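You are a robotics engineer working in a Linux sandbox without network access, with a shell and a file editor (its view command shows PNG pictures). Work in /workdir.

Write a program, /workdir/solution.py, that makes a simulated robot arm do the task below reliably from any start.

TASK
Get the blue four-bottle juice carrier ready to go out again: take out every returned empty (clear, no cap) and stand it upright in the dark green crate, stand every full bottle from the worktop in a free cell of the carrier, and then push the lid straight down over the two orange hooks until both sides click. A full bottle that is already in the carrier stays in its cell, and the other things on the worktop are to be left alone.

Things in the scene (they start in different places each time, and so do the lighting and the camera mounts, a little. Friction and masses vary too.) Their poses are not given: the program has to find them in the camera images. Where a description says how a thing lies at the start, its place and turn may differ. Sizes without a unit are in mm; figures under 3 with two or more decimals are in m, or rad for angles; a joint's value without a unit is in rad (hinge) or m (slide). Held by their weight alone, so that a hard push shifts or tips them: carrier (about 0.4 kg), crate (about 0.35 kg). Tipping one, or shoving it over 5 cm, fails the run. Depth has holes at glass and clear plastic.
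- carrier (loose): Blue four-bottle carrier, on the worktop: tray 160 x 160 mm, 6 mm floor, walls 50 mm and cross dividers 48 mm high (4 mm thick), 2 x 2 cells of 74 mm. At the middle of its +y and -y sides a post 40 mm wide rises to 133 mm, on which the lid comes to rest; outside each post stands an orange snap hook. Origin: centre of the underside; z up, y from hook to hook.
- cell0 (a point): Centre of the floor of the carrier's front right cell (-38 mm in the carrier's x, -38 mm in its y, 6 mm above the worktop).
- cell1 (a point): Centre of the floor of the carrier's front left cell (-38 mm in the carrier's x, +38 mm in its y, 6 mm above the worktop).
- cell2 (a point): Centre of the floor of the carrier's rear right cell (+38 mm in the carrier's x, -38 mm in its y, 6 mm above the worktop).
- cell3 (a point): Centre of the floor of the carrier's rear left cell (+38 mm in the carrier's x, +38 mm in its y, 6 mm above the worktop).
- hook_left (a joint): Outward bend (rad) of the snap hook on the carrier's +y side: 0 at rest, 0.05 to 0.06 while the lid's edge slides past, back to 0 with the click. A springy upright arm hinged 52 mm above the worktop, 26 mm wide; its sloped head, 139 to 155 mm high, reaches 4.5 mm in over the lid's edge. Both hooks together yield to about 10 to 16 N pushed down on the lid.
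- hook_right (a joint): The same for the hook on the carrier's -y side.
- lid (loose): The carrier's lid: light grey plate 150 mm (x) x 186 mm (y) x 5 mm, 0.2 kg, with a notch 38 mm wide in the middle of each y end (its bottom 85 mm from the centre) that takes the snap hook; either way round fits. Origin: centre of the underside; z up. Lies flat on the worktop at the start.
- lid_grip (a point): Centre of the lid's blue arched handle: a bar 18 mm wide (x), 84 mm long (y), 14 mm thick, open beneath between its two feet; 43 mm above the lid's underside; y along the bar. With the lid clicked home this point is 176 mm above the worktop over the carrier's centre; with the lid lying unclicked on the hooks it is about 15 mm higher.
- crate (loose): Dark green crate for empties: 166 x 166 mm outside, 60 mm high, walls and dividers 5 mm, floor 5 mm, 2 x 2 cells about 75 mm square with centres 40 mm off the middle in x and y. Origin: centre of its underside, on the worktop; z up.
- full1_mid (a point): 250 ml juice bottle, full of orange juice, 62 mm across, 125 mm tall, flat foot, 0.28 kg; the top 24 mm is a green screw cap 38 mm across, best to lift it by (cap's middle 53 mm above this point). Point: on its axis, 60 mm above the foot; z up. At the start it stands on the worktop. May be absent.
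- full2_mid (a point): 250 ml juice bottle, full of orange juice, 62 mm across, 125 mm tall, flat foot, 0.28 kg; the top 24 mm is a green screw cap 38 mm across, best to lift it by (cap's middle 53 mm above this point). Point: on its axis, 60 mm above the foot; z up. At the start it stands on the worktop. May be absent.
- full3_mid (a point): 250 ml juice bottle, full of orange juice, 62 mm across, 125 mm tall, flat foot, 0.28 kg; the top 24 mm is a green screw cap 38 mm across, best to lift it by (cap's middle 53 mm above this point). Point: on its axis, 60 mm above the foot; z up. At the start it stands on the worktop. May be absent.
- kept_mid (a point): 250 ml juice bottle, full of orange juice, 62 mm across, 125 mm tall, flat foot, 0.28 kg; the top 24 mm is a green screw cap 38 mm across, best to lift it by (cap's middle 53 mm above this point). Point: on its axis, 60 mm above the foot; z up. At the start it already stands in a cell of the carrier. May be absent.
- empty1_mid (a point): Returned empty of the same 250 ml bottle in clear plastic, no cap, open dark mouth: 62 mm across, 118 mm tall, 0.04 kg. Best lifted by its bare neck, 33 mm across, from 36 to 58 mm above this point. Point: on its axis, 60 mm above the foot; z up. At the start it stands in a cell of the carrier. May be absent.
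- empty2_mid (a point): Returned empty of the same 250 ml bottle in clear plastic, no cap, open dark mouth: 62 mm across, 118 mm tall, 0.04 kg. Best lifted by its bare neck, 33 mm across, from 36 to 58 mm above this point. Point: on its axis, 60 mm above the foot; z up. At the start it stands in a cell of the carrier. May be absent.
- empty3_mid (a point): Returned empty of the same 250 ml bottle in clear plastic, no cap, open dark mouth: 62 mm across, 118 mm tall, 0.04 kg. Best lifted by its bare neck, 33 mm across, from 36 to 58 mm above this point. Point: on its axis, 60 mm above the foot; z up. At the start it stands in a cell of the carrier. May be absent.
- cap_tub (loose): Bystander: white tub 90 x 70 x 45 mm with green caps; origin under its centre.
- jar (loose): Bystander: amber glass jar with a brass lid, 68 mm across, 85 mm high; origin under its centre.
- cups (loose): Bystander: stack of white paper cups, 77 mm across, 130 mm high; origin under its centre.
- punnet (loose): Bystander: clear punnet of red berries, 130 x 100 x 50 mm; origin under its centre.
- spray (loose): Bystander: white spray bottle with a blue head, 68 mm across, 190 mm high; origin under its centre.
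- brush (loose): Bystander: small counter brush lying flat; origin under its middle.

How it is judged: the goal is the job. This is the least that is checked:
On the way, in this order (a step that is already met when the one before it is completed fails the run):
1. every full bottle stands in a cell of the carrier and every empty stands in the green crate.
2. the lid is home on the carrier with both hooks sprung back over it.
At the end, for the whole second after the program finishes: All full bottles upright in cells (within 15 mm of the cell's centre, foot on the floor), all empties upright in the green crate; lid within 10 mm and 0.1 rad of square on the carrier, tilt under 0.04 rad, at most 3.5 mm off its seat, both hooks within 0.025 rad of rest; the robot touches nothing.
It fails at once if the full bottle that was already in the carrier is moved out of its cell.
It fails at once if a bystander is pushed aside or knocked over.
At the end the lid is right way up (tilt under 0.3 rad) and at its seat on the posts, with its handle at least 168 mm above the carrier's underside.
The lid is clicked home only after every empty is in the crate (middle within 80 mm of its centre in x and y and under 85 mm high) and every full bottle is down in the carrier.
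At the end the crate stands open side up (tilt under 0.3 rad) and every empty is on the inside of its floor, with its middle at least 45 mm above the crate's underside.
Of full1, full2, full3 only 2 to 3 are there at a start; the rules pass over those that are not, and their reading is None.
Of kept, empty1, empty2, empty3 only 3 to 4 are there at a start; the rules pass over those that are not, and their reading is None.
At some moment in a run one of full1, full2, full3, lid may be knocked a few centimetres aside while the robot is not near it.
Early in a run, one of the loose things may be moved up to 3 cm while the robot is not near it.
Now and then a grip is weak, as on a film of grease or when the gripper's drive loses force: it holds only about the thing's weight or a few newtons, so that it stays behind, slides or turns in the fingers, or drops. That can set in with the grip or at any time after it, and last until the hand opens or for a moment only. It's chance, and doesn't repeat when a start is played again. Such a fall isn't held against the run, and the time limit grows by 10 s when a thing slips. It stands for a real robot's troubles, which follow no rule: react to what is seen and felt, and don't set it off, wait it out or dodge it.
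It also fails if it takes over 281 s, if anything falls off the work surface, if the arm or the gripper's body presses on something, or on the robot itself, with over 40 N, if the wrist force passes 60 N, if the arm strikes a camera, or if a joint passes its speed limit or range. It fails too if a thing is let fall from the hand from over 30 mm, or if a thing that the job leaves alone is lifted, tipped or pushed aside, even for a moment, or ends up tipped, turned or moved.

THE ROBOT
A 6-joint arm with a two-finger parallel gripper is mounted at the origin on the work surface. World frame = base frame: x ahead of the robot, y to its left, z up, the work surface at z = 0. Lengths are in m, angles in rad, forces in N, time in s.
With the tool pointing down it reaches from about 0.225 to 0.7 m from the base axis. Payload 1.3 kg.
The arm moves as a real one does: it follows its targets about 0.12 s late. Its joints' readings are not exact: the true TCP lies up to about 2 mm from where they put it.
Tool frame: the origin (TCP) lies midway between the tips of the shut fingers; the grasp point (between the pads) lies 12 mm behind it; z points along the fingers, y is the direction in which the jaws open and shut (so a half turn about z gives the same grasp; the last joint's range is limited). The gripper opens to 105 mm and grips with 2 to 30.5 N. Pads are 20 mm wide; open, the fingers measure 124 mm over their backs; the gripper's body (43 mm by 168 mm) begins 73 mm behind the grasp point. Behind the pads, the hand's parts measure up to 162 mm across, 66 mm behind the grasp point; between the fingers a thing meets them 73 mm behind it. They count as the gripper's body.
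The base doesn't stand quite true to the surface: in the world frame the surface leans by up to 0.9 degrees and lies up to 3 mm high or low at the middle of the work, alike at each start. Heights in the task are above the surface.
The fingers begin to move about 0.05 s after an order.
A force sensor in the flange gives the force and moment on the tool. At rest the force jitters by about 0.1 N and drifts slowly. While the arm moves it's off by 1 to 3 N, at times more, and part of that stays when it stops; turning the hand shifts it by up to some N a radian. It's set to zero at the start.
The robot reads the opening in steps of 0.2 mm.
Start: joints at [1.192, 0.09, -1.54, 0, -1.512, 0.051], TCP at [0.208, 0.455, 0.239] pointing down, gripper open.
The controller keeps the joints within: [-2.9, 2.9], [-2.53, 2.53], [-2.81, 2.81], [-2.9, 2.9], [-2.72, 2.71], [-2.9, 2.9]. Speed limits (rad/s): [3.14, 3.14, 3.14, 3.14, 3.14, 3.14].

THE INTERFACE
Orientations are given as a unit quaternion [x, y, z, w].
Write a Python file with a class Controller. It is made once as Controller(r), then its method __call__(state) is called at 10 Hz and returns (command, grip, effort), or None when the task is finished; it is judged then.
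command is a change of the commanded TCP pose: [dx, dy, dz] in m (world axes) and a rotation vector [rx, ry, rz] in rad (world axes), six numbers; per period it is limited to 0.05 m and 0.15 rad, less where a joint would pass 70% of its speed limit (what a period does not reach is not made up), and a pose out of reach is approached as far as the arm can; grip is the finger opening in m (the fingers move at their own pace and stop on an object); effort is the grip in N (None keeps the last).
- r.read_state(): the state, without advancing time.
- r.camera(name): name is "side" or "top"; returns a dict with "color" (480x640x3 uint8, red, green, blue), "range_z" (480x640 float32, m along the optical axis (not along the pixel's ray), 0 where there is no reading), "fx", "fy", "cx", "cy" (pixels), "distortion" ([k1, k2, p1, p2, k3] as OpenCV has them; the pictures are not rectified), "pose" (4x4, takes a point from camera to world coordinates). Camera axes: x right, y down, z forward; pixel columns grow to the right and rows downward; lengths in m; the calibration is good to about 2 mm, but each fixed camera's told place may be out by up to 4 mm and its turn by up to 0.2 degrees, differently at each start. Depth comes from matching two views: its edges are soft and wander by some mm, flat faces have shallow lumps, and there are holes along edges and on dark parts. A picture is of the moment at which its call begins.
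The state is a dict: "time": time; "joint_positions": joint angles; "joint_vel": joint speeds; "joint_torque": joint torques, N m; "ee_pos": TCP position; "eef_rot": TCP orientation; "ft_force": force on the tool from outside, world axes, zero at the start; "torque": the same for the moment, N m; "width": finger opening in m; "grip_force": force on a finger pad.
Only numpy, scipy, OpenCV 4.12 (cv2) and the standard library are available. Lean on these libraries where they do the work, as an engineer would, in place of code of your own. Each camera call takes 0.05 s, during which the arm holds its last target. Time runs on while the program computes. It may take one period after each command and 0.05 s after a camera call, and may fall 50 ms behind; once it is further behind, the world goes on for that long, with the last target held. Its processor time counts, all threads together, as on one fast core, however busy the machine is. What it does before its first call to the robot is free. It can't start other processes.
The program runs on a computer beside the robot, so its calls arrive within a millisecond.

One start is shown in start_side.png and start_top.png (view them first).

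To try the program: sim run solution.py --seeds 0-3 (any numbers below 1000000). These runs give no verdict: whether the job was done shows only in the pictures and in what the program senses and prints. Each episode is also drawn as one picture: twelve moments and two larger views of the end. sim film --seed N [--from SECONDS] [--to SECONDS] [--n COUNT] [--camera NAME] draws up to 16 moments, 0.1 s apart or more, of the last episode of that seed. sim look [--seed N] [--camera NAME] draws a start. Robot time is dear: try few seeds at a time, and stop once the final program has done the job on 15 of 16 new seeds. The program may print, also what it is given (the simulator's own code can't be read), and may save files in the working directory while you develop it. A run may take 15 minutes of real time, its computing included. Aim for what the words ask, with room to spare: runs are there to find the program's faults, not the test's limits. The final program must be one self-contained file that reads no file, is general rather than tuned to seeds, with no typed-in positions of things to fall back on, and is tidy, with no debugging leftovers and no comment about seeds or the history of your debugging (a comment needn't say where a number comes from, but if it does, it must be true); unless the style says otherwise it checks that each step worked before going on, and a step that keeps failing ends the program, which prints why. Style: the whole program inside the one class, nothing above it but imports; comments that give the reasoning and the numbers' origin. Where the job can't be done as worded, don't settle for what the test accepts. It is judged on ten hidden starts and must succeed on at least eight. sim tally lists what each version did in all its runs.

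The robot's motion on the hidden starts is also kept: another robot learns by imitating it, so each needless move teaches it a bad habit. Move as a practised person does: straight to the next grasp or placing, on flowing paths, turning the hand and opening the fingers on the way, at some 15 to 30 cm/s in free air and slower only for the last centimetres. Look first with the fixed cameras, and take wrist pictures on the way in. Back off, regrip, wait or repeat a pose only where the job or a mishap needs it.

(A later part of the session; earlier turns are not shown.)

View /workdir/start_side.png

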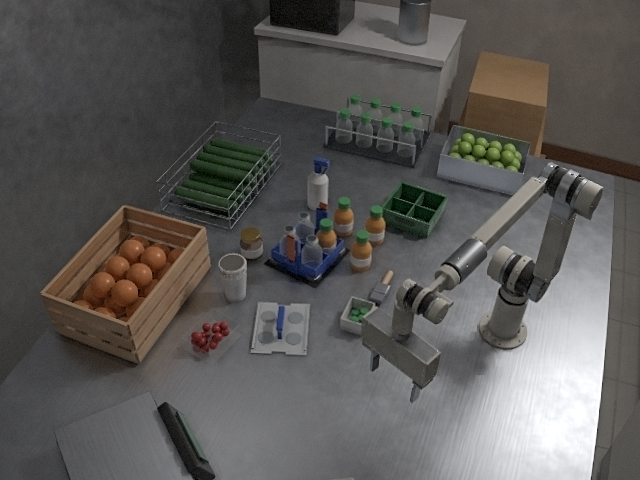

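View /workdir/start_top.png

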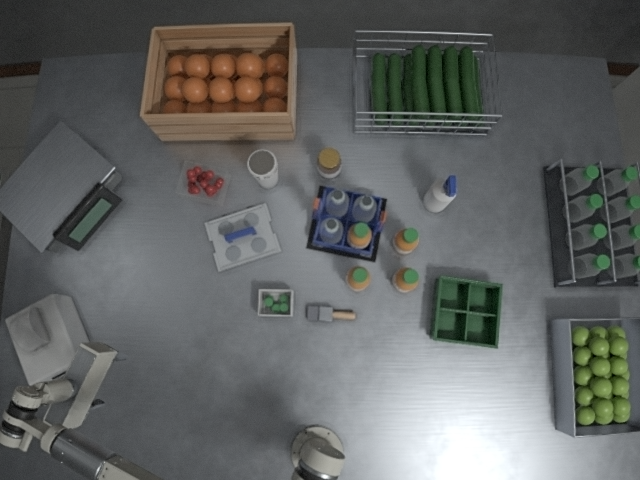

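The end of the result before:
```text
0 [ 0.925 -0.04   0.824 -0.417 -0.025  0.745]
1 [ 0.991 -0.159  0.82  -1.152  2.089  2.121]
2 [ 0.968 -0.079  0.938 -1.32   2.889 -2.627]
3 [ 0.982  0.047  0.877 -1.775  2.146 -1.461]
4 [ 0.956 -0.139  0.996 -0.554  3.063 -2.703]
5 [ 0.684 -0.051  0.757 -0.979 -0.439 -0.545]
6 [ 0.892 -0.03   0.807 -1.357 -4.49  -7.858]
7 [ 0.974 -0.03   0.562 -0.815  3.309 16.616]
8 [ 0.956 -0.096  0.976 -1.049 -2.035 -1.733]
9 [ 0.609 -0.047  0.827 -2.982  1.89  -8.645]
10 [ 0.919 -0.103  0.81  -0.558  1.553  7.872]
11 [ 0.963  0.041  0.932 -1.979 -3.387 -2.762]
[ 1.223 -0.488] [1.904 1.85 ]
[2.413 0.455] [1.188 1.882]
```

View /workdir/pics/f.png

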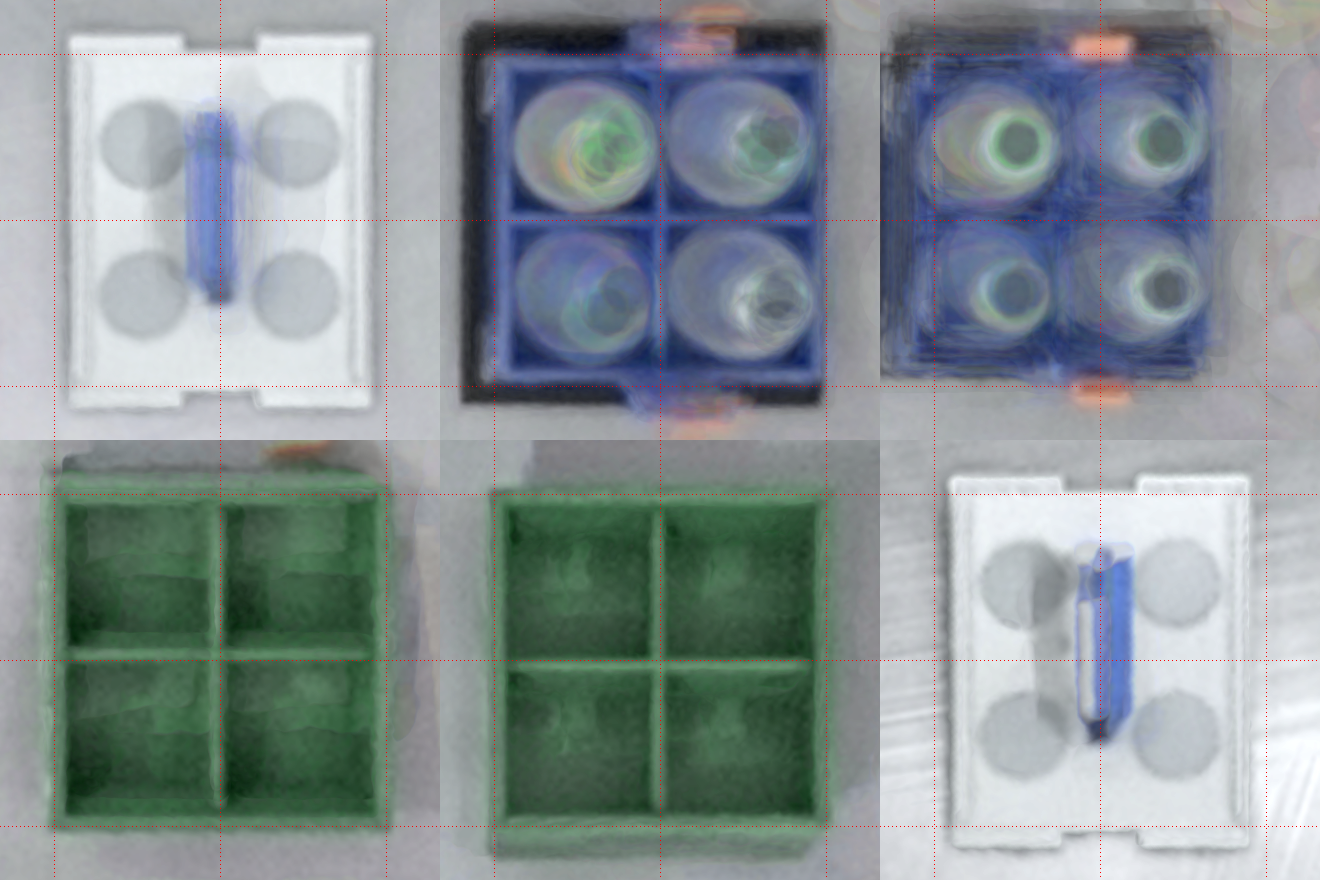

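```bash
cd /workdir; cat > kin.py <<'E'
import pickle,numpy as np
from scipy.optimize import least_squares
log,_=pickle.load(open('data/p338551.pkl','rb'))
Q=np.array([s['joint_positions'] for s,_ in log]);P=np.array([s['ee_pos'] for s,_ in log])
np.set_printoptions(precision=4,suppress=True)
print(Q[::20],np.abs(np.arctan2(P[:,1],P[:,0])-Q[:,0]).max())
r=np.hypot(P[:,0],P[:,1]);a=-Q[:,1];b=a-Q[:,2];c=b-Q[:,4]
A=np.vstack([np.c_[np.sin(a),np.sin(b),np.sin(c),0*a],np.c_[np.cos(a),np.cos(b),np.cos(c),1+0*a]])
x=np.linalg.lstsq(A,np.r_[r,P[:,2]],rcond=None)[0];print(x,abs(A@x-np.r_[r,P[:,2]]).max())
for z in(.03,.1,.2,.3,.35):print(z,np.sqrt((x[0]+x[1])**2-(z+x[2]-x[3])**2))
E
python3 kin.py
```

```text
[[ 1.1915  0.0909 -1.5419  0.0001 -1.5115  0.0505]
 [ 0.671   0.1404 -1.5011 -0.0016 -1.498   0.6708]
 [ 0.1514  0.0969 -1.5481 -0.0009 -1.4932  0.1517]
 [-0.3796  0.0004 -1.6464  0.001  -1.4915 -0.3802]
 [-0.5926  0.0895 -1.5559  0.0017 -1.494  -0.1934]
 [-0.5708  0.0851 -1.5622 -0.0023 -1.4944  0.9778]
 [ 0.1523  0.0995 -1.5456 -0.0028 -1.4961  1.4381]
 [ 0.1526  0.1096 -1.5987 -0.0028 -1.4328  1.4382]] 0.05548425991847131
[-12.6565   0.4778  -6.1718   6.7232] 0.038321264170830927
0.03 nan
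0.1 nan
0.2 nan
0.3 nan
0.35 nan
/workdir/kin.py:10: RuntimeWarning: invalid value encountered in sqrt
  for z in(.03,.1,.2,.3,.35):print(z,np.sqrt((x[0]+x[1])**2-(z+x[2]-x[3])**2))
```

```bash
cd /workdir; cat > kin.py <<'E'
import pickle,numpy as np
log,_=pickle.load(open('data/p338551.pkl','rb'))
Q=np.array([s['joint_positions'] for s,_ in log]);P=np.array([s['ee_pos'] for s,_ in log])
np.set_printoptions(precision=4,suppress=True)
r=P[:,0]*np.cos(Q[:,0])+P[:,1]*np.sin(Q[:,0]);lat=-P[:,0]*np.sin(Q[:,0])+P[:,1]*np.cos(Q[:,0]);print(lat.mean(),lat.std())
a=-Q[:,1];b=a-Q[:,2];c=b-Q[:,4];o=0*a
A=np.vstack([np.c_[np.sin(a),np.sin(b),np.cos(b),np.sin(c),o],np.c_[np.cos(a),np.cos(b),-np.sin(b),np.cos(c),1+o]])
x=np.linalg.lstsq(A,np.r_[r,P[:,2]],rcond=None)[0];print(x,abs(A@x-np.r_[r,P[:,2]]).max(),c.mean(),c.std())
E
python3 kin.py
```

```text
-0.02550764664037535 0.00042963681488766565
[-12.6445   0.4882   0.1483  -6.3087   6.7229] 0.038169175741099015 2.9764490846076694 0.07255091551858885
```

```bash
cd /workdir; sed -i 's/a=-Q\[:,1\]/a=Q[:,1]/' kin.py; python3 kin.py
```

```text
-0.02550764664037535 0.00042963681488766565
[ 0.3287  0.4705 -0.0002  0.2838  0.2227] 9.256258718642885e-05 3.140089536581618 0.0014880624674518006
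```

```bash
cd /workdir; cat > solution.py <<'E'
import itertools
from types import SimpleNamespace

import cv2
import numpy as np
from scipy.spatial.transform import Rotation


class Controller:
    """Swaps the empties in the carrier for full bottles and clicks the lid home.

    The job is a generator that yields one command per period. All planning is done in the
    worktop's frame (z = height above the surface), which the first picture gives. Poses of
    things are (x, y, yaw) as the top camera sees them; `offset` takes them to the arm's frame.
    """

    PERIOD = 0.1
    REACH = 0.78        # anything further from the base is background
    SPEED = 0.28        # in free air
    ACCEL = 0.7         # along and across the path
    TURN_RATE = 1.1     # rad/s; with the base's swing the last joint stays under the 70 % clamp
    MARGIN = 0.028      # kept between the hand or its load and whatever passes beneath
    OPENING = 0.060     # 11 mm to spare on each side of a cap, and still clear of the next cell
    TRIES = 4

    # Fitted to logged joint angles and TCP positions.
    SHOULDER, UPPER_ARM, FOREARM, HAND = 0.223, 0.329, 0.470, 0.284

    # From the task's sizes. `grasp` is the fingertips' height above the foot that puts the pads
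    # on the cap, neck or handle; `span` is the thing's radius seen from above.
    FULL = SimpleNamespace(name="full bottle", top=0.125, grasp=0.103, width=0.038, span=0.031, effort=25.0)
    EMPTY = SimpleNamespace(name="empty", top=0.118, grasp=0.099, width=0.033, span=0.031, effort=15.0)
    LID = SimpleNamespace(name="lid", top=0.050, grasp=0.030, width=0.018, span=0.120, effort=30.0)
    CARRIER = SimpleNamespace(name="carrier", half=0.080, pitch=0.038, floor=0.006, rim=0.050)
    CRATE = SimpleNamespace(name="crate", half=0.083, pitch=0.040, floor=0.005, rim=0.060)
    HOOK_TOP, SEAT = 0.155, 0.133

    def __init__(self, r):
        self.r = r
        self.state = None
        self.steps = self.job()
        self.rays = self.table = None
        self.poses = {}                                   # carrier, crate and lid, by name
        self.bottles = {self.FULL.name: [], self.EMPTY.name: []}
        self.clutter = np.zeros((0, 3))
        self.offset = np.zeros(3)
        self.offset_cov = np.eye(2) * 0.003 ** 2          # 4 mm and 0.2 degrees at worst
        self.marks = []                                   # set-down bottles not yet seen again
        self.held = None
        self.opening, self.effort = self.OPENING, self.EMPTY.effort
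        self.lifts = []                                   # recent vertical forces

    def __call__(self, state):
        self.state = state
        try:
            return next(self.steps, None)
        except RuntimeError as why:
            print(f"Giving up at {state['time']:.1f} s: {why}")
            return None

    def note(self, text):
        print(f"{self.state['time']:.1f} s: {text}")

    # ------------------------------------------------------------------ geometry

    @staticmethod
    def turn(yaw):
        return np.array([[np.cos(yaw), -np.sin(yaw)], [np.sin(yaw), np.cos(yaw)]])

    @staticmethod
    def nearest_turn(yaw, to, step):
        """The yaw nearest `to` among those that a symmetry of `step` makes alike."""
        return yaw + step * np.round((to - yaw) / step)

    @staticmethod
    def attitude(yaw, lean=0.0):
        """Tool pointing down with its x axis at `yaw`, the fingers leaning towards that side."""
        return Rotation.from_euler("ZYX", [yaw, -lean, np.pi])

    @staticmethod
    def box(half_x, half_y, *heights):
        return np.array(list(itertools.product((-half_x, half_x), (-half_y, half_y), heights)))

    @staticmethod
    def drum(radius, *heights):
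        a = np.linspace(0, 2 * np.pi, 20, endpoint=False)
        return np.vstack([np.c_[radius * np.cos(a), radius * np.sin(a), np.full(20, z)] for z in heights])

    def posed(self, points, pose):
        yaw = pose[2] if len(pose) > 2 else 0.0
        return np.c_[points[:, :2] @ self.turn(yaw).T + pose[:2], points[:, 2]]

    def inside(self, tray, xy, extra=0.0):
        pose = self.poses[tray.name]
        return np.abs((xy - pose[:2]) @ self.turn(pose[2])).max(-1) < tray.half + extra

    def floor_at(self, xy):
        return next((t.floor for t in (self.CARRIER, self.CRATE) if self.inside(t, xy)), 0.0)

    def free_cells(self, tray):
        cells = self.posed(self.box(tray.pitch, tray.pitch, 0.0), self.poses[tray.name])[:, :2]
        standing = sum(self.bottles.values(), [])
        return [c for c in cells if all(np.linalg.norm(c - b) > 0.04 for b in standing)]

    def home_of(self, kind):
        return self.CARRIER if kind is self.FULL else self.CRATE

    def strays(self, kind):
        return [b for b in self.bottles[kind.name] if not self.inside(self.home_of(kind), b)]

    def obstacles(self):
        """Points on top of everything that stands on the worktop."""
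        post = np.array([[x, s * y, z] for x in (-0.02, 0, 0.02) for s in (-1, 1)
                         for y, z in ((0.076, self.SEAT), (0.083, self.HOOK_TOP), (0.095, self.HOOK_TOP))])
        parts = [self.clutter, self.posed(post, self.poses["carrier"])]
        for tray in (self.CARRIER, self.CRATE):
            line = np.linspace(-tray.half, tray.half, 9)
            parts.append(self.posed(np.array(list(itertools.product(line, line, [tray.rim]))),
                                    self.poses[tray.name]))
        for kind in (self.FULL, self.EMPTY):
            shape = np.vstack([self.drum(kind.width / 2, kind.top), self.drum(kind.span, 0.085)])
            parts += [self.posed(shape + [0, 0, self.floor_at(b)], b) for b in self.bottles[kind.name]]
        return np.vstack(parts)

    def elbow(self, points, ori):
        """The elbow's bend (0 = stretched out) with the TCP at `points`."""
        wrist = points - self.HAND * ori.apply([0, 0, 1]) - [0, 0, self.SHOULDER]
        cosine = ((wrist ** 2).sum(-1) - self.UPPER_ARM ** 2 - self.FOREARM ** 2) / (2 * self.UPPER_ARM * self.FOREARM)
        return np.arccos(np.clip(cosine, -1, 1))

    def tcp(self):
        return self.table[:3, :3].T @ (self.state["ee_pos"] - self.table[:3, 3])

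    # ------------------------------------------------------------------ pictures

    def find_table(self, points):
        """Fits the worktop's plane, dropping points that stand out of it."""
        p = points[::3, ::3].reshape(-1, 3).astype(float)
        p = p[(np.abs(p[:, 2]) < 0.025) & (p[:, 0] > 0.15) & (np.hypot(p[:, 0], p[:, 1]) < self.REACH)]
        terms, keep = np.c_[p[:, :2], np.ones(len(p))], np.ones(len(p), bool)
        for _ in range(6):
            plane = np.linalg.lstsq(terms[keep], p[keep, 2], rcond=None)[0]
            error = p[:, 2] - terms @ plane
            keep = np.abs(error) < 2.5 * error[keep].std()
        self.table = np.eye(4)
        self.table[:3, :3] = Rotation.from_rotvec([plane[1], -plane[0], 0]).as_matrix()
        self.table[2, 3] = plane[2]
        # The surface is within 3 mm of z = 0 and the camera's height within 4 mm, so a good half
        # of the height seen at the middle of the work is the camera's error.
        self.offset[2] = -0.6 * (terms[keep].mean(0) @ plane)

    def take_picture(self):
        self.state = self.r.read_state()
        shot = self.r.camera("top")
        lens = np.array([[shot["fx"], 0, shot["cx"]], [0, shot["fy"], shot["cy"]], [0, 0, 1]])
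        depth = shot["range_z"]
        if self.rays is None:
            pixels = np.dstack(np.meshgrid(*map(np.arange, depth.shape[::-1]))).astype(np.float32)
            flat = cv2.undistortPoints(pixels.reshape(-1, 1, 2), lens, shot["distortion"])
            self.rays = np.dstack([flat.reshape(pixels.shape), np.ones_like(depth)])
            self.find_table(cv2.transform(self.rays * depth[..., None], shot["pose"][:3]))
        pose = np.linalg.inv(self.table) @ shot["pose"]
        points = cv2.transform(self.rays * depth[..., None], pose[:3])
        r, g, b = cv2.split(shot["color"].astype(np.float32))
        # The masks use ratios, which the lighting's strength leaves alone; the edges are sought
        # in linear channels, where blur doesn't shift them.
        view = SimpleNamespace(
            lens=lens, distortion=shot["distortion"], pose=pose, points=points, hole=depth == 0,
            z=np.where(depth == 0, -1, points[..., 2]), g=g, b=b,
            dark=-(r + g + b) / 3, blue=b - (r + g) / 2, green=g - (r + b) / 2,
            is_blue=(b > 1.3 * r + 6) & (b > 1.2 * g + 4),
            is_green=(g > 1.25 * r + 4) & (g > 1.12 * b + 4),
            is_orange=(r > 1.45 * b + 10) & (r > 1.1 * g))
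        view.hidden = self.robot_mask(view)
        return view

    def robot_mask(self, view):
        """Pixels taken by the arm (all that is higher than the spray bottle), hand and load."""
        mask = (view.z > 0.21).astype(np.uint8)
        ori = Rotation.from_quat(self.state["eef_rot"])
        parts = [self.box(0.024, 0.087, -0.16, -0.075), self.box(0.012, self.state["width"] / 2 + 0.01, -0.08, 0)]
        if self.held:
            parts.append(self.drum(self.held.kind.span, 0, self.held.kind.grasp))
        for part in parts:
            outline = cv2.convexHull(self.project(view, ori.apply(part) + self.tcp()).astype(np.int32))
            cv2.fillConvexPoly(mask, outline, 1)
        return self.morph(mask, cv2.MORPH_DILATE, 11)

    @staticmethod
    def morph(mask, operation, size):
        kernel = cv2.getStructuringElement(cv2.MORPH_ELLIPSE, (size, size))
        return cv2.morphologyEx(mask.astype(np.uint8), operation, kernel) > 0

    @staticmethod
    def blobs(mask, least, most=np.inf):
        """Pixel indices of the mask's patches of that area, largest first."""
        _, labels, stats, _ = cv2.connectedComponentsWithStats(mask.astype(np.uint8))
        for k in np.argsort(-stats[1:, 4]) + 1:
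            x, y, w, h, area = stats[k]
            if least <= area <= most:
                rows, cols = np.nonzero(labels[y:y + h, x:x + w] == k)
                yield rows + y, cols + x

    @staticmethod
    def project(view, points):
        local = (points - view.pose[:3, 3]) @ view.pose[:3, :3]
        return cv2.projectPoints(local, np.zeros(3), np.zeros(3), view.lens, view.distortion)[0].reshape(-1, 2)

    def sample(self, view, image, points):
        if not len(points):
            return np.zeros(0, image.dtype)
        cols, rows = np.clip(self.project(view, points).round().astype(int), 0, np.array(image.shape[::-1]) - 1).T
        return image[rows, cols]

    def on_level(self, view, pixels, z):
        """Where the pixels' rays reach the height z: much sharper than the depth picture."""
        rays = self.rays[pixels] @ view.pose[:3, :3].T
        return view.pose[:2, 3] + rays[:, :2] * (z - view.pose[2, 3]) / rays[:, 2:]

    def bounding_rect(self, view, pixels, z):
        """Pose and size of the least rectangle round the pixels, its y along the longer side."""
        centre, size, angle = cv2.minAreaRect(self.on_level(view, pixels, z).astype(np.float32) * 1000)
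        yaw = np.radians(angle) + (np.pi / 2 if size[0] > size[1] else 0)
        return np.r_[np.array(centre) / 1000, yaw], np.sort(size) / 1000

    def fit(self, view, parts, pose, spans):
        """Moves (x, y, yaw) until the outlines of the convex parts lie on the picture's edges.

        A part is (corner points, channel, ridge): its outline is where the channel drops on the
        way out or, for a ridge, where it peaks. `spans` are the search widths in pixels, one per
        round. Returns the pose and the share of the outline that was found.
        """
        pose = np.array(pose, float)
        points, normals, owner = [], [], []
        for n, (corners, _, _) in enumerate(parts):
            uv = self.project(view, self.posed(corners, pose))
            a = cv2.convexHull(uv.astype(np.float32), returnPoints=False).ravel()
            b = np.roll(a, -1)
            lengths = np.linalg.norm(uv[b] - uv[a], axis=1)
            ends = np.r_[0, np.cumsum(lengths)]
            along = np.arange(0.5, ends[-1])
            edge = np.searchsorted(ends, along) - 1
            share = ((along - ends[edge]) / lengths[edge])[:, None]
            points.append(corners[a[edge]] * (1 - share) + corners[b[edge]] * share)
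            normals.append(((uv[b] - uv[a])[:, ::-1] * [1, -1] / lengths[:, None])[edge])
            owner.append(np.full(len(along), n))
        points, normals, owner = map(np.concatenate, (points, normals, owner))
        for span in spans:
            placed = self.posed(points, pose)
            uv = self.project(view, placed)
            steps = np.arange(-span - 1.5, span + 1.51, 0.25)
            grid = (uv[:, None] + steps[:, None] * normals[:, None]).astype(np.float32)
            steps, response = steps[6:-6], []
            for n, (_, channel, ridge) in enumerate(parts):
                line = cv2.remap(channel, grid[owner == n], None, cv2.INTER_CUBIC)
                response.append(line[:, 6:-6] - np.maximum(line[:, :-12], line[:, 12:]) if ridge
                                else line[:, 2:-10] - line[:, 10:-2])
            response = np.vstack(response)
            best, strength = response.argmax(1), response.max(1)
            peak = np.clip(response - 0.7 * strength[:, None], 0, None) * (np.abs(steps - steps[best, None]) < 1.3)
            shift = peak @ steps / (peak.sum(1) + 1e-9)
            usable = ((strength > max(2.0, 0.3 * np.median(strength))) & (best > 0) & (best < len(steps) - 1)
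                      & ~self.sample(view, view.hidden, placed))
            # A fourth unknown swells the outline, so that blur can't pull the fit to one side.
            slopes = np.column_stack([((self.project(view, self.posed(points, pose + d)) - uv) * normals).sum(1) / 1e-4
                                      for d in np.eye(3) * 1e-4] + [np.ones(len(uv))])
            change = np.zeros(4)
            for scale in (3, 1.5, 0.7, 0.5, 0.5):
                weight = usable / (1 + ((shift - slopes @ change) / scale) ** 2)
                change = np.linalg.solve(slopes.T @ (weight[:, None] * slopes) + np.diag([100, 100, 10, 20]),
                                         slopes.T @ (weight * shift))
            pose += change[:3]
        return pose, np.mean(usable & (np.abs(shift - slopes @ change) < 0.8))

    # ------------------------------------------------------------------ finding things

    def find_tray(self, view, tray):
        """Colour patch, then outer outline, then the sharp lines of the walls' tops."""
        if tray is self.CARRIER:
            mask, colour = view.is_blue, view.blue
            cell = self.box(0.039, 0.039, 0.049)
            lines = [(cell + centre, view.b, True) for centre in self.box(0.039, 0.039, 0.0)]
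        else:
            mask, colour = view.is_green, view.green
            # The dividers' height (52 mm) was measured in rectified pictures.
            lines = [(self.box(0.078, 0.078, tray.rim), view.dark, False),
                     (self.box(0.075, 1e-4, 0.052), view.g, True), (self.box(1e-4, 0.075, 0.052), view.g, True)]
        mask = self.morph(mask & (view.z < 0.07) & ~view.hidden, cv2.MORPH_CLOSE, 7)
        for pixels in self.blobs(mask, 700):
            rect, size = self.bounding_rect(view, pixels, 0.035)
            if np.hypot(*rect[:2]) > self.REACH or size[1] < 0.13 or size[1] > 0.24:
                continue
            # If the arm hides a part, one of the patch's corners is still a corner of the tray.
            slack = np.where(size < 2 * tray.half, tray.half + 0.004 - size / 2, 0)
            starts = self.posed(np.unique(self.box(*slack, 0.0), axis=0), rect)
            outline = [(self.box(tray.half, tray.half, 0.012, tray.rim), colour, False)]
            pose, _ = max((self.fit(view, outline, [*s[:2], rect[2]], (5, 2.5)) for s in starts), key=lambda f: f[1])
            pose, found = self.fit(view, lines, pose, (2, 1.5))
            if found > 0.3:
                return pose, self.sample(view, view.hidden, self.posed(self.drum(0.09, tray.rim), pose)).any()
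        return None, True

    def track_tray(self, view, tray):
        pose, partial = self.find_tray(view, tray)
        old = self.poses.get(tray.name)
        if pose is None:
            return
        if old is not None:
            pose[2] = self.nearest_turn(pose[2], old[2], np.pi / 2)
            if partial and np.linalg.norm(pose[:2] - old[:2]) < 0.004:
                return                                    # the last clear view is the better one
        elif tray is self.CARRIER:
            # The tray is square; the hooks tell which way its y axis runs.
            hooks = view.points[view.is_orange & (view.z > 0.11) & (view.z < 0.17)][:, :2]
            hooks = np.abs((hooks - pose[:2]) @ self.turn(pose[2]))
            votes = ((np.abs(hooks - 0.088) < 0.015) & (hooks[:, ::-1] < 0.02)).sum(0)
            pose[2] += np.pi / 2 * (votes[0] > votes[1])
        self.poses[tray.name] = pose

    def find_fulls(self, view):
        """Green caps at a standing bottle's height."""
        for pixels in self.blobs(view.is_green & (view.z > 0.10) & (view.z < 0.145), 70, 400):
            xy = self.on_level(view, pixels, 0.12).mean(0)
            # The cap's shaded side hardly shows, so only its upper third counts for the outline.
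            yield xy, (self.drum(0.018, 0.117, self.FULL.top), view.green)

    def find_empties(self, view):
        """A mouth is an island of depth at an empty's height, in the hole that the clear body makes."""
        for pixels in self.blobs(self.morph((view.z > 0.10) & (view.z < 0.14), cv2.MORPH_OPEN, 5), 35, 200):
            xy = self.on_level(view, pixels, 0.121).mean(0)
            if self.sample(view, view.hole, self.posed(self.drum(0.025, 0.08), xy)).mean() > 0.5:
                yield xy, (self.drum(0.012, self.EMPTY.top), view.dark)

    def track_bottles(self, view, kind):
        def covered(xy, radius):
            return self.sample(view, view.hidden, self.posed(self.drum(radius, kind.top), xy)).any()

        seen = []
        for xy, (shape, channel) in (self.find_fulls if kind is self.FULL else self.find_empties)(view):
            if np.hypot(*xy) < self.REACH and not covered(xy, 0.018):
                pose, found = self.fit(view, [(shape + [0, 0, self.floor_at(xy)], channel, False)], [*xy, 0], (2.5, 1.5))
                if found > 0.6:
                    seen.append(pose[:2])
        # What the arm hides is remembered, unless it has turned up less than a bottle's width away.
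        self.bottles[kind.name] = seen + [b for b in self.bottles[kind.name] if covered(b, 0.026)
                                          and all(np.linalg.norm(b - s) > 0.055 for s in seen)]
        for mark in [m for m in self.marks if m.kind is kind and not covered(m.xy, 0.026)]:
            self.marks = [m for m in self.marks if m is not mark]
            for xy in seen:
                if np.linalg.norm(xy - mark.xy) < 0.012:
                    self.calibrate(mark, xy)

    def calibrate(self, mark, xy):
        """Kalman update of the camera's offset from where a bottle that was set down is seen.

        The jaws centre a bottle along their own axis only; across it the bottle keeps the error
        it was gripped with. So it is seen at xy = release + carry @ (seen + offset - grip) - offset.
        """
        model = mark.carry - np.eye(2)
        surprise = xy - mark.release - mark.carry @ mark.miss - model @ self.offset[:2]
        noise = np.eye(2) * 0.0012 ** 2                   # about half a pixel
        gain = self.offset_cov @ model.T @ np.linalg.inv(model @ self.offset_cov @ model.T + noise)
        self.offset[:2] += gain @ surprise
        self.offset_cov -= gain @ model @ self.offset_cov

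    def lid_discs(self, view, z):
        """The four grey discs on the lid's top, as measured in rectified pictures."""
        return [(self.drum(0.0225, z + 0.005) + centre, view.dark, False) for centre in self.box(0.038, 0.038, 0.0)]

    def track_lid(self, view):
        for pixels in self.blobs(view.is_blue & (view.z > 0.025) & (view.z < 0.07) & ~view.hidden, 70, 700):
            rect, size = self.bounding_rect(view, pixels, 0.045)
            if np.hypot(*rect[:2]) < self.REACH and size[0] < 0.04 and 0.06 < size[1] < 0.105:
                pose, found = self.fit(view, self.lid_discs(view, 0.0), rect, (3, 2, 1.5))
                if found > 0.5:
                    self.poses["lid"] = pose
                    return

    def track_clutter(self, view):
        """Keeps points on whatever else stands out of the worktop, one per centimetre square."""
        points = view.points[::2, ::2][((view.z > 0.03) & ~view.hidden)[::2, ::2]].astype(float)
        radius = np.hypot(points[:, 0], points[:, 1])
        keep = (radius > 0.16) & (radius < self.REACH + 0.1)
        for tray in (self.CARRIER, self.CRATE):
            keep &= ~self.inside(tray, points[:, :2], 0.022)
        for bottle in sum(self.bottles.values(), []):
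            keep &= np.linalg.norm(points[:, :2] - bottle, axis=1) > 0.042
        points = np.vstack([points[keep], self.clutter[self.sample(view, view.hidden, self.clutter)]])
        points = points[np.argsort(-points[:, 2])]
        self.clutter = points[np.unique((points[:, :2] * 100).round() @ [1000, 1], return_index=True)[1]]

    def look(self):
        view = self.take_picture()
        for tray in (self.CARRIER, self.CRATE):
            self.track_tray(view, tray)
        if "carrier" in self.poses and "crate" in self.poses:
            for kind in (self.FULL, self.EMPTY):
                self.track_bottles(view, kind)
            self.track_lid(view)
            self.track_clutter(view)
        return view

    # ------------------------------------------------------------------ moving

    def tick(self):
        """Sends the pose in self.pos and self.ori for one period."""
        pos = self.table[:3, :3] @ self.pos + self.table[:3, 3]
        ori = Rotation.from_matrix(self.table[:3, :3]) * self.ori
        command = np.r_[pos - self.sent_pos, (ori * self.sent_ori.inv()).as_rotvec()]
        self.sent_pos, self.sent_ori = pos, ori
        self.lifts = self.lifts[-8:] + [self.state["ft_force"][2]]
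        yield command, self.opening, self.effort

    def adopt_pose(self):
        """At rest and unloaded the arm is where its target is: restarts the books from there."""
        self.sent_pos, self.sent_ori = self.state["ee_pos"].copy(), Rotation.from_quat(self.state["eef_rot"])
        self.pos, self.ori = self.tcp(), Rotation.from_matrix(self.table[:3, :3].T) * self.sent_ori

    def push(self):
        """Upward force on the tool above its recent level, which takes out the sensor's drift."""
        return self.state["ft_force"][2] - np.median(self.lifts)

    def lost_grip(self):
        return self.held is not None and self.state["width"] < self.held.kind.width - 0.008

    def route(self, goal):
        """Straight up, an arch over all that is in the way, straight down.

        Returns the points and, for each, how far along the arch it is (0 to 1).
        """
        start = self.pos
        distance = np.linalg.norm(goal[:2] - start[:2])
        t = np.linspace(0, 1, 80)[:, None]
        share = np.linspace(0, 1, 40)
        line = start[:2] + share[:, None] * (goal[:2] - start[:2])
        things = self.obstacles()
        gaps = np.linalg.norm(line[:, None] - things[:, :2], axis=2)
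        hang, radius = (self.held.kind.grasp, self.held.kind.span + 0.02) if self.held else (0.0, 0.05)
        need = self.MARGIN + np.maximum(((gaps < radius) * things[:, 2]).max(1) + hang,
                                        ((gaps < 0.10) * things[:, 2]).max(1) - 0.075)   # the gripper's body
        low = [max(need[share * distance < 0.03].max() - 0.012, start[2]),
               max(need[(1 - share) * distance < 0.03].max() - 0.012, goal[2])]
        bulge = min(0.05, 0.35 * distance)
        aloft = start[2] > low[0] - 1e-6
        for crest in np.arange(0, 0.5, 0.01):
            a, d = np.r_[start[:2], max(low[0], crest - 0.07)], np.r_[goal[:2], max(low[1], crest - 0.07)]
            b, c = np.r_[a[:2], max(low[0] + bulge, crest)], np.r_[d[:2], max(low[1] + bulge, crest)]
            if aloft and crest <= start[2]:
                b = np.r_[(2 * a[:2] + d[:2]) / 3, a[2]]
            arch = (1 - t) ** 3 * a + 3 * t * (1 - t) ** 2 * b + 3 * t ** 2 * (1 - t) * c + t ** 3 * d
            done = np.linalg.norm(arch[:, :2] - start[:2], axis=1) / max(distance, 1e-9)
            if (arch[:, 2] > np.interp(done, share, need) - 0.013).all():
                break
        return (np.vstack([start, arch, goal]), np.r_[0, done, 1])

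    def travel(self, aim, zones=(), looks=(0.27, 0.15), straight=False):
        """Moves to aim() = (position, attitude) and says how that ended.

        A picture is taken at each distance-to-go in `looks`, and the rest of the path is bent to
        the new aim. `zones` are (lowest z, highest z, speed) for the way down.
        """
        goal, ori = aim()
        corners, stage = (np.array([self.pos, goal]), np.array([0.0, 1.0])) if straight else self.route(goal)
        run = np.r_[0, np.cumsum(np.linalg.norm(np.diff(corners, axis=0), axis=1) + 1e-9)]
        s = np.linspace(0, run[-1], max(4, int(run[-1] / 0.003)))
        path = np.column_stack([np.interp(s, run, c) for c in corners.T])
        stage = np.interp(s, run, stage)
        falling = (stage > 0.999) | (straight and goal[2] < self.pos[2])
        # The hand turns evenly over the arch's length, where it is clear of everything.
        arc = np.cumsum((stage > 0) & (stage < 0.999))
        arc = arc / arc[-1]
        first = self.ori
        turns = np.outer(arc, (ori * first.inv()).as_rotvec())
        ds = s[1]
        rates = [(np.linalg.norm(np.gradient(turns, axis=0), axis=1), self.TURN_RATE),
                 (np.abs(np.gradient(self.elbow(path, Rotation.from_rotvec(turns) * first))), 1.5)]
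        bend = np.linalg.norm(np.gradient(np.gradient(path, axis=0), axis=0), axis=1) / ds ** 2
        speed = np.minimum(self.SPEED, np.sqrt(1.5 * self.ACCEL / (bend + 1e-9)))
        for change, limit in rates:
            speed = np.minimum(speed, limit * ds / (change + 1e-9))
        for lowest, highest, limit in zones:
            speed[falling & (path[:, 2] > lowest) & (path[:, 2] < highest)] = limit
        speed[[0, -1]] = 0
        speed = np.sqrt((speed ** 2 + 2 * self.ACCEL * np.abs(s[:, None] - s)).min(1))
        times = np.r_[0, np.cumsum(2 * ds / (speed[1:] + speed[:-1]))]

        distance = np.linalg.norm(goal[:2] - self.pos[:2])
        looks = [d for d in looks if d < distance]
        index = np.arange(len(s))
        for now in np.linspace(0, times[-1], int(np.ceil(times[-1] / self.PERIOD)) + 1)[1:]:
            k = np.interp(now, times, index)
            self.pos = np.array([np.interp(k, index, c) for c in path.T])
            self.ori = Rotation.from_rotvec([np.interp(k, index, c) for c in turns.T]) * first
            yield from self.tick()
            k = int(k)
            if self.lost_grip():
                return "lost"
            if falling[k] and self.push() > 4.0:
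                return "touched"
            if looks and (1 - stage[k]) * distance < looks[0]:
                looks.pop(0)
                self.look()
                goal, ori = aim()
                if np.linalg.norm(goal - path[-1]) > 0.08:
                    return "gone"
                rest = np.clip((arc - arc[k]) / max(1 - arc[k], 1e-9), 0, 1)
                rest = (rest * rest * (3 - 2 * rest))[:, None]
                path += rest * (goal - path[-1])
                turns += rest * ((ori * first.inv()).as_rotvec() - turns[-1])
        return "arrived"

    def shift(self, by, speed=None):
        """A short straight move that keeps the hand's attitude."""
        goal = self.pos + by
        zones = [(-1, 1, speed)] if speed else []
        return (yield from self.travel(lambda: (goal, self.ori), zones, looks=(), straight=True))

    def set_jaws(self, opening):
        """Opens or shuts the hand; the standstill is used for a picture."""
        self.opening = opening
        yield from self.tick()
        self.look()
        for _ in range(12):
            before = self.state["width"]
            yield from self.tick()
            if abs(self.state["width"] - before) < 0.0007 or self.state["width"] > opening - 0.006 > 0:
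                break

    # ------------------------------------------------------------------ handling

    def hand_room(self, points, ori, things):
        """Least gap between the open hand, with its TCP at `points`, and the things round it."""
        local = (things - points) @ ori.as_matrix()
        gaps = [0.05]
        for half, behind in (((0.010, self.OPENING / 2 + 0.010), -0.008), ((0.022, 0.084), 0.065)):
            beside = np.abs(local[local[:, 2] < -behind, :2]) - half
            gaps.append(np.linalg.norm(np.maximum(beside, 0), axis=1).min(initial=1.0))
        return min(gaps)

    def choose_attitude(self, xy, z, leans, prefer):
        """The (yaw, lean) at a bottle that needs least turning and leaves room round the hand.

        Far out, leaning the fingers away from the base brings the wrist in far enough to lift
        a bottle over the hooks. Flat pads hold a round neck at any lean.
        """
        things = self.obstacles()
        gaps = np.linalg.norm(things[:, :2] - xy, axis=1)
        things = things[(gaps > 0.033) & (gaps < 0.14)]
        bearing = np.arctan2(xy[1], xy[0])
        lifted = np.r_[xy, self.HOOK_TOP + self.FULL.grasp + self.MARGIN + 0.01]
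        best = []
        for lean in leans:
            yaws = prefer + np.arange(-3.0, 3.01, 0.15)
            yaws = yaws[np.abs(yaws - bearing) < 2.0]     # well inside the last joint's range
            oris = Rotation.from_euler("ZYX", [[yaw, -lean, np.pi] for yaw in yaws])
            for yaw, ori, elbow in zip(yaws, oris, self.elbow(lifted, oris)):
                tight = max(0.0, 0.014 - self.hand_room(np.r_[xy, z], ori, things))
                best.append((abs(yaw - prefer) + 300 * tight + 20 * max(0.0, 0.45 - elbow), yaw))
        return min(best)[1]

    def lean_for(self, *places):
        """Just enough lean to keep the elbow bent with a bottle lifted over the furthest place."""
        far = max(np.hypot(*xy) for xy in places)
        return np.clip((far - 0.685) / self.HAND, 0, 0.35)

    def yaw(self):
        x = self.ori.apply([1, 0, 0])
        return np.arctan2(x[1], x[0])

    def pick(self, kind, locate, ori_for, floor):
        """Goes to the thing that locate() points at and grips it; True if it is in the hand."""
        def aim():
            return np.r_[locate(), floor + kind.grasp] + self.offset, ori_for()

        self.effort = kind.effort
        top = floor + kind.top
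        outcome = yield from self.travel(aim, [(top - 0.008, top + 0.008, 0.07)])
        if outcome != "arrived":
            self.note(f"the {kind.name} was not where it had been seen ({outcome})")
            return False
        seen = locate()
        yield from self.tick()
        yield from self.set_jaws(0.0)
        if abs(self.state["width"] - kind.width) > 0.006:
            self.note(f"the grip on the {kind.name} is {self.state['width'] * 1000:.0f} mm wide")
            yield from self.set_jaws(self.OPENING)
            return False
        self.adopt_pose()
        self.held = SimpleNamespace(kind=kind, miss=seen - self.pos[:2], across=self.turn(self.yaw())[:, 0],
                                    hang=self.pos[2] - floor)
        return True

    def over(self, xy, yaw, floor):
        """The TCP position that puts the held thing's foot at xy on `floor`."""
        off_centre = (self.held.miss + self.offset[:2]) @ self.held.across
        return np.r_[xy + self.offset[:2] - off_centre * self.turn(yaw)[:, 0], floor + self.held.hang]

    def release(self):
        self.held = None
        yield from self.set_jaws(self.OPENING)

    def move_bottle(self, kind, xy):
        tray = self.home_of(kind)

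        def closest(places, to):
            return min(places, key=lambda p: np.linalg.norm(p - to), default=np.zeros(2))

        def source():
            return closest(self.strays(kind), xy)

        # Far cells first, so that no later bottle has to be placed beyond another.
        cell = max(self.free_cells(tray), key=np.linalg.norm) if kind is self.FULL else closest(self.free_cells(tray), xy)
        lean = self.lean_for(xy, cell)
        floor = self.floor_at(xy)
        yaw = [self.yaw()]

        def grasp_attitude():
            yaw[0] = self.choose_attitude(source(), floor + kind.grasp, [lean], yaw[0])
            return self.attitude(yaw[0], lean)

        if not (yield from self.pick(kind, source, grasp_attitude, floor)):
            return False
        self.bottles[kind.name] = [b for b in self.bottles[kind.name] if np.linalg.norm(b - self.pos[:2]) > 0.03]

        def aim():
            place = closest(self.free_cells(tray), cell)
            yaw[0] = self.choose_attitude(place, tray.floor + kind.grasp, [lean], yaw[0])
            return self.over(place, yaw[0], tray.floor - 0.002), self.attitude(yaw[0], lean)

        seat, rim = tray.floor + self.held.hang, tray.rim + self.held.hang
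        outcome = yield from self.travel(aim, [(rim - 0.008, rim + 0.008, 0.07), (0, seat + 0.006, 0.03)])
        if outcome == "arrived":
            yield from self.tick()
        if outcome in ("lost", "gone") or self.tcp()[2] > seat + 0.025:
            raise RuntimeError(f"placing failed {outcome}")
        self.pos[2] = max(self.pos[2], self.tcp()[2])
        held = self.held
        place = closest(self.free_cells(tray), cell)
        self.bottles[kind.name].append(place)
        self.marks.append(SimpleNamespace(kind=kind, xy=place, release=self.tcp()[:2], miss=held.miss,
                                          carry=np.outer(self.turn(self.yaw())[:, 0], held.across)))
        yield from self.release()
        return True

    def fit_lid(self):
        def handle_yaw(pose):
            """Along the handle, whichever way round turns the hand least within the last joint's range."""
            bearing = np.arctan2(pose[1], pose[0])
            return self.nearest_turn(pose[2] + np.pi / 2, np.clip(self.yaw(), bearing - 0.7, bearing + 0.7), np.pi)

        yaw = handle_yaw(self.poses["lid"])
        if not (yield from self.pick(self.LID, lambda: self.poses["lid"][:2], lambda: self.attitude(
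                self.nearest_turn(self.poses["lid"][2] + np.pi / 2, yaw, np.pi)), 0.0)):
            return False
        yaw = handle_yaw(self.poses["carrier"])

        def aim():
            pose = self.poses["carrier"]
            along = self.nearest_turn(pose[2] + np.pi / 2, yaw, np.pi)
            return self.over(pose[:2], along, self.HOOK_TOP + 0.004), self.attitude(along)

        outcome = yield from self.travel(aim, [(0, 0.2, 0.05)])
        if outcome != "arrived":
            raise RuntimeError(f"lid {outcome}")
        free = np.median(self.lifts)
        while self.state["ft_force"][2] - free < 24 and self.pos[2] > self.SEAT - 0.01 + self.held.hang:
            self.pos[2] -= 0.002
            yield from self.tick()
        self.pos[2] = self.tcp()[2]
        yield from self.release()
        return True

    def step_aside(self):
        """Parks the hand left of the carrier, where the arm doesn't hide it."""
        xy = self.poses["carrier"][:2]
        goal = np.r_[self.turn(0.42) @ xy * min(1, 0.55 / np.hypot(*xy)), 0.27]
        yield from self.travel(lambda: (goal, self.ori), looks=())
        yield from self.tick()
        return self.look()

    def job(self):
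        self.look()
        self.adopt_pose()
        while True:
            todo = [(np.linalg.norm(b - self.pos[:2]), n, b) for n, kind in enumerate((self.EMPTY, self.FULL))
                    if self.free_cells(self.home_of(kind)) for b in self.strays(kind)]
            if not todo:
                break
            _, n, xy = min(todo, key=lambda job: job[0])
            if not (yield from self.move_bottle((self.EMPTY, self.FULL)[n], xy)):
                raise RuntimeError("pick failed")
        yield from self.fit_lid()
        yield from self.step_aside()
E
cat > dev_tail.py <<'E'

import pickle, time, os
Base=Controller
class Controller(Base):
    def __init__(s,r):
        s.shots=[];s.log=[];s.ev=[]
        class R:
            def read_state(_): return r.read_state()
            def camera(_,n):
                st=r.read_state();c=r.camera(n);s.shots.append((st,c,s.held));return c
        super().__init__(R())
    def look(s):
        t=time.process_time();old={k:v.copy() for k,v in s.poses.items()};ob={k:list(v) for k,v in s.bottles.items()};v=super().look();t=time.process_time()-t
        s.ev.append((s.state['time'],t,{k:v.copy() for k,v in s.poses.items()},{k:list(v) for k,v in s.bottles.items()}))
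        for k in old:
            if k in s.poses and np.linalg.norm(old[k][:2]-s.poses[k][:2])>.002: s.note(f'DEV {k} moved {((s.poses[k]-old[k])*1000).round(1)} tcp dist {np.linalg.norm(s.tcp()[:2]-old[k][:2]):.2f}')
        for k in ob:
            if len(ob[k])!=len(s.bottles[k]): s.note(f'DEV {k} count {len(ob[k])}->{len(s.bottles[k])}')
            elif ob[k]:
                for b in s.bottles[k]:
                    d=min(np.linalg.norm(b-o) for o in ob[k])
                    if d>.004: s.note(f'DEV {k} moved {d*1000:.0f} tcp dist {np.linalg.norm(s.tcp()[:2]-b):.2f}')
        return v
    def calibrate(s,m,xy):
        super().calibrate(m,xy)
        s.cal=getattr(s,'cal',[])+[f"{m.kind.name[0]} {((xy-m.xy)*1000).round(1)}->{(s.offset[:2]*1000).round(1)}"]
    def __call__(s,st):
        try: out=super().__call__(st)
        except Exception:
            import traceback;print(traceback.format_exc());out=None
        s.log.append((st,s.pos.copy() if hasattr(s,'pos') else None,s.tcp() if s.table is not None else None,s.opening,s.held.kind.name if s.held else '',s.effort))
        if out is None:
            tag=int(s.shots[0][1]['pose'][0,3]*1e6)
            print('tag',tag,'looks',len(s.ev),'cpu max %.3f'%max(e[1] for e in s.ev[1:] or s.ev),'sd',(np.sqrt(np.diag(s.offset_cov))*1000).round(1),'; '.join(getattr(s,'cal',[])))
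            pickle.dump(dict(log=s.log,shots=s.shots,ev=s.ev,table=s.table,offset=s.offset),open(f'/workdir/data/r{tag}.pkl','wb'))
        return out
E
cat > go.sh <<'E'
#!/bin/bash
cd /workdir; cat solution.py dev_tail.py $2 > dev.py; sim run dev.py --seeds $1
E
chmod +x go.sh; time ./go.sh 0-1
```

```text
seed 0: ran (37.78 s, 0.17 s of it while the program computed)
  peaks (forces smoothed over 0.04 s; joint_speed as a share of its limit): {'wrist_N': 25.16, 'joint_speed': 0.44}
  printed:
    0.0 s: DEV full bottle count 0->3
    0.0 s: DEV empty count 0->2
    13.9 s: DEV carrier moved [ -4.  -17.4  -0.8] tcp dist 0.06
    18.4 s: DEV carrier moved [ 4.2 17.   3.4] tcp dist 0.25
    27.3 s: DEV carrier moved [ -4.3 -16.8   0.6] tcp dist 0.05
    28.4 s: DEV carrier moved [ 3.8 16.2 -5.9] tcp dist 0.10
    32.1 s: DEV carrier moved [ -3.7 -16.3   0.9] tcp dist 0.16
    36.4 s: DEV full bottle count 3->0
    tag 338551 looks 28 cpu max 0.119 sd [1.1 2.6] e [ 2.5 -0.9]->[-1.8  0.5]; f [-0.6  0.1]->[-1.4  0.4]; e [ 2.1 -0.1]->[-1.6  0.9]; f [ 0.6 -0.4]->[-1.7  1.1]
seed 1: stopped at 48.55 s: the program stopped with an error, or used up its computing time (48.55 s)
  peaks (forces smoothed over 0.04 s; joint_speed as a share of its limit): {'wrist_N': 23.34, 'joint_speed': 0.43}
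  printed:
    Traceback (most recent call last):
      File "/workdir/dev.py", line 728, in __call__
        pickle.dump(dict(log=s.log,shots=s.shots,ev=s.ev,table=s.table,offset=s.offset),open(f'/workdir/data/r{tag}.pkl','wb'))
        ~~~~~~~~~~~^^^^^^^^^^^^^^^^^^^^^^^^^^^^^^^^^^^^^^^^^^^^^^^^^^^^^^^^^^^^^^^^^^^^^^^^^^^^^^^^^^^^^^^^^^^^^^^^^^^^^^^^^^^^
    OSError: [Errno 27] File too large
    0.0 s: DEV full bottle count 0->4
    0.0 s: DEV empty count 0->3
    42.3 s: DEV carrier moved [-1.4  3.5 19.5] tcp dist 0.40
    42.3 s: DEV full bottle moved 11 tcp dist 0.43
    48.5 s: DEV full bottle count 4->0
    tag 323461 looks 37 cpu max 0.114 sd [0.8 1.4] e [-2.5  2.9]->[ 3.1 -1.4]; f [ 0.6 -1.1]->[ 2.6 -1.2]; e [-1.4  0.5]->[ 3.  -1.8]; f [1.  0.3]->[ 2.5 -2.6]; e [-0.2  0.7]->[ 2.5 -3.1]; f [1.5 1.1]->[ 2.4 -3.4]
seed 0 drawn, picture: /workdir/pics/film_17_0.png
seed 1 drawn, picture: /workdir/pics/film_17_1.png
2 run

real	1m22.453s
user	0m0.034s
sys	0m0.020s
```

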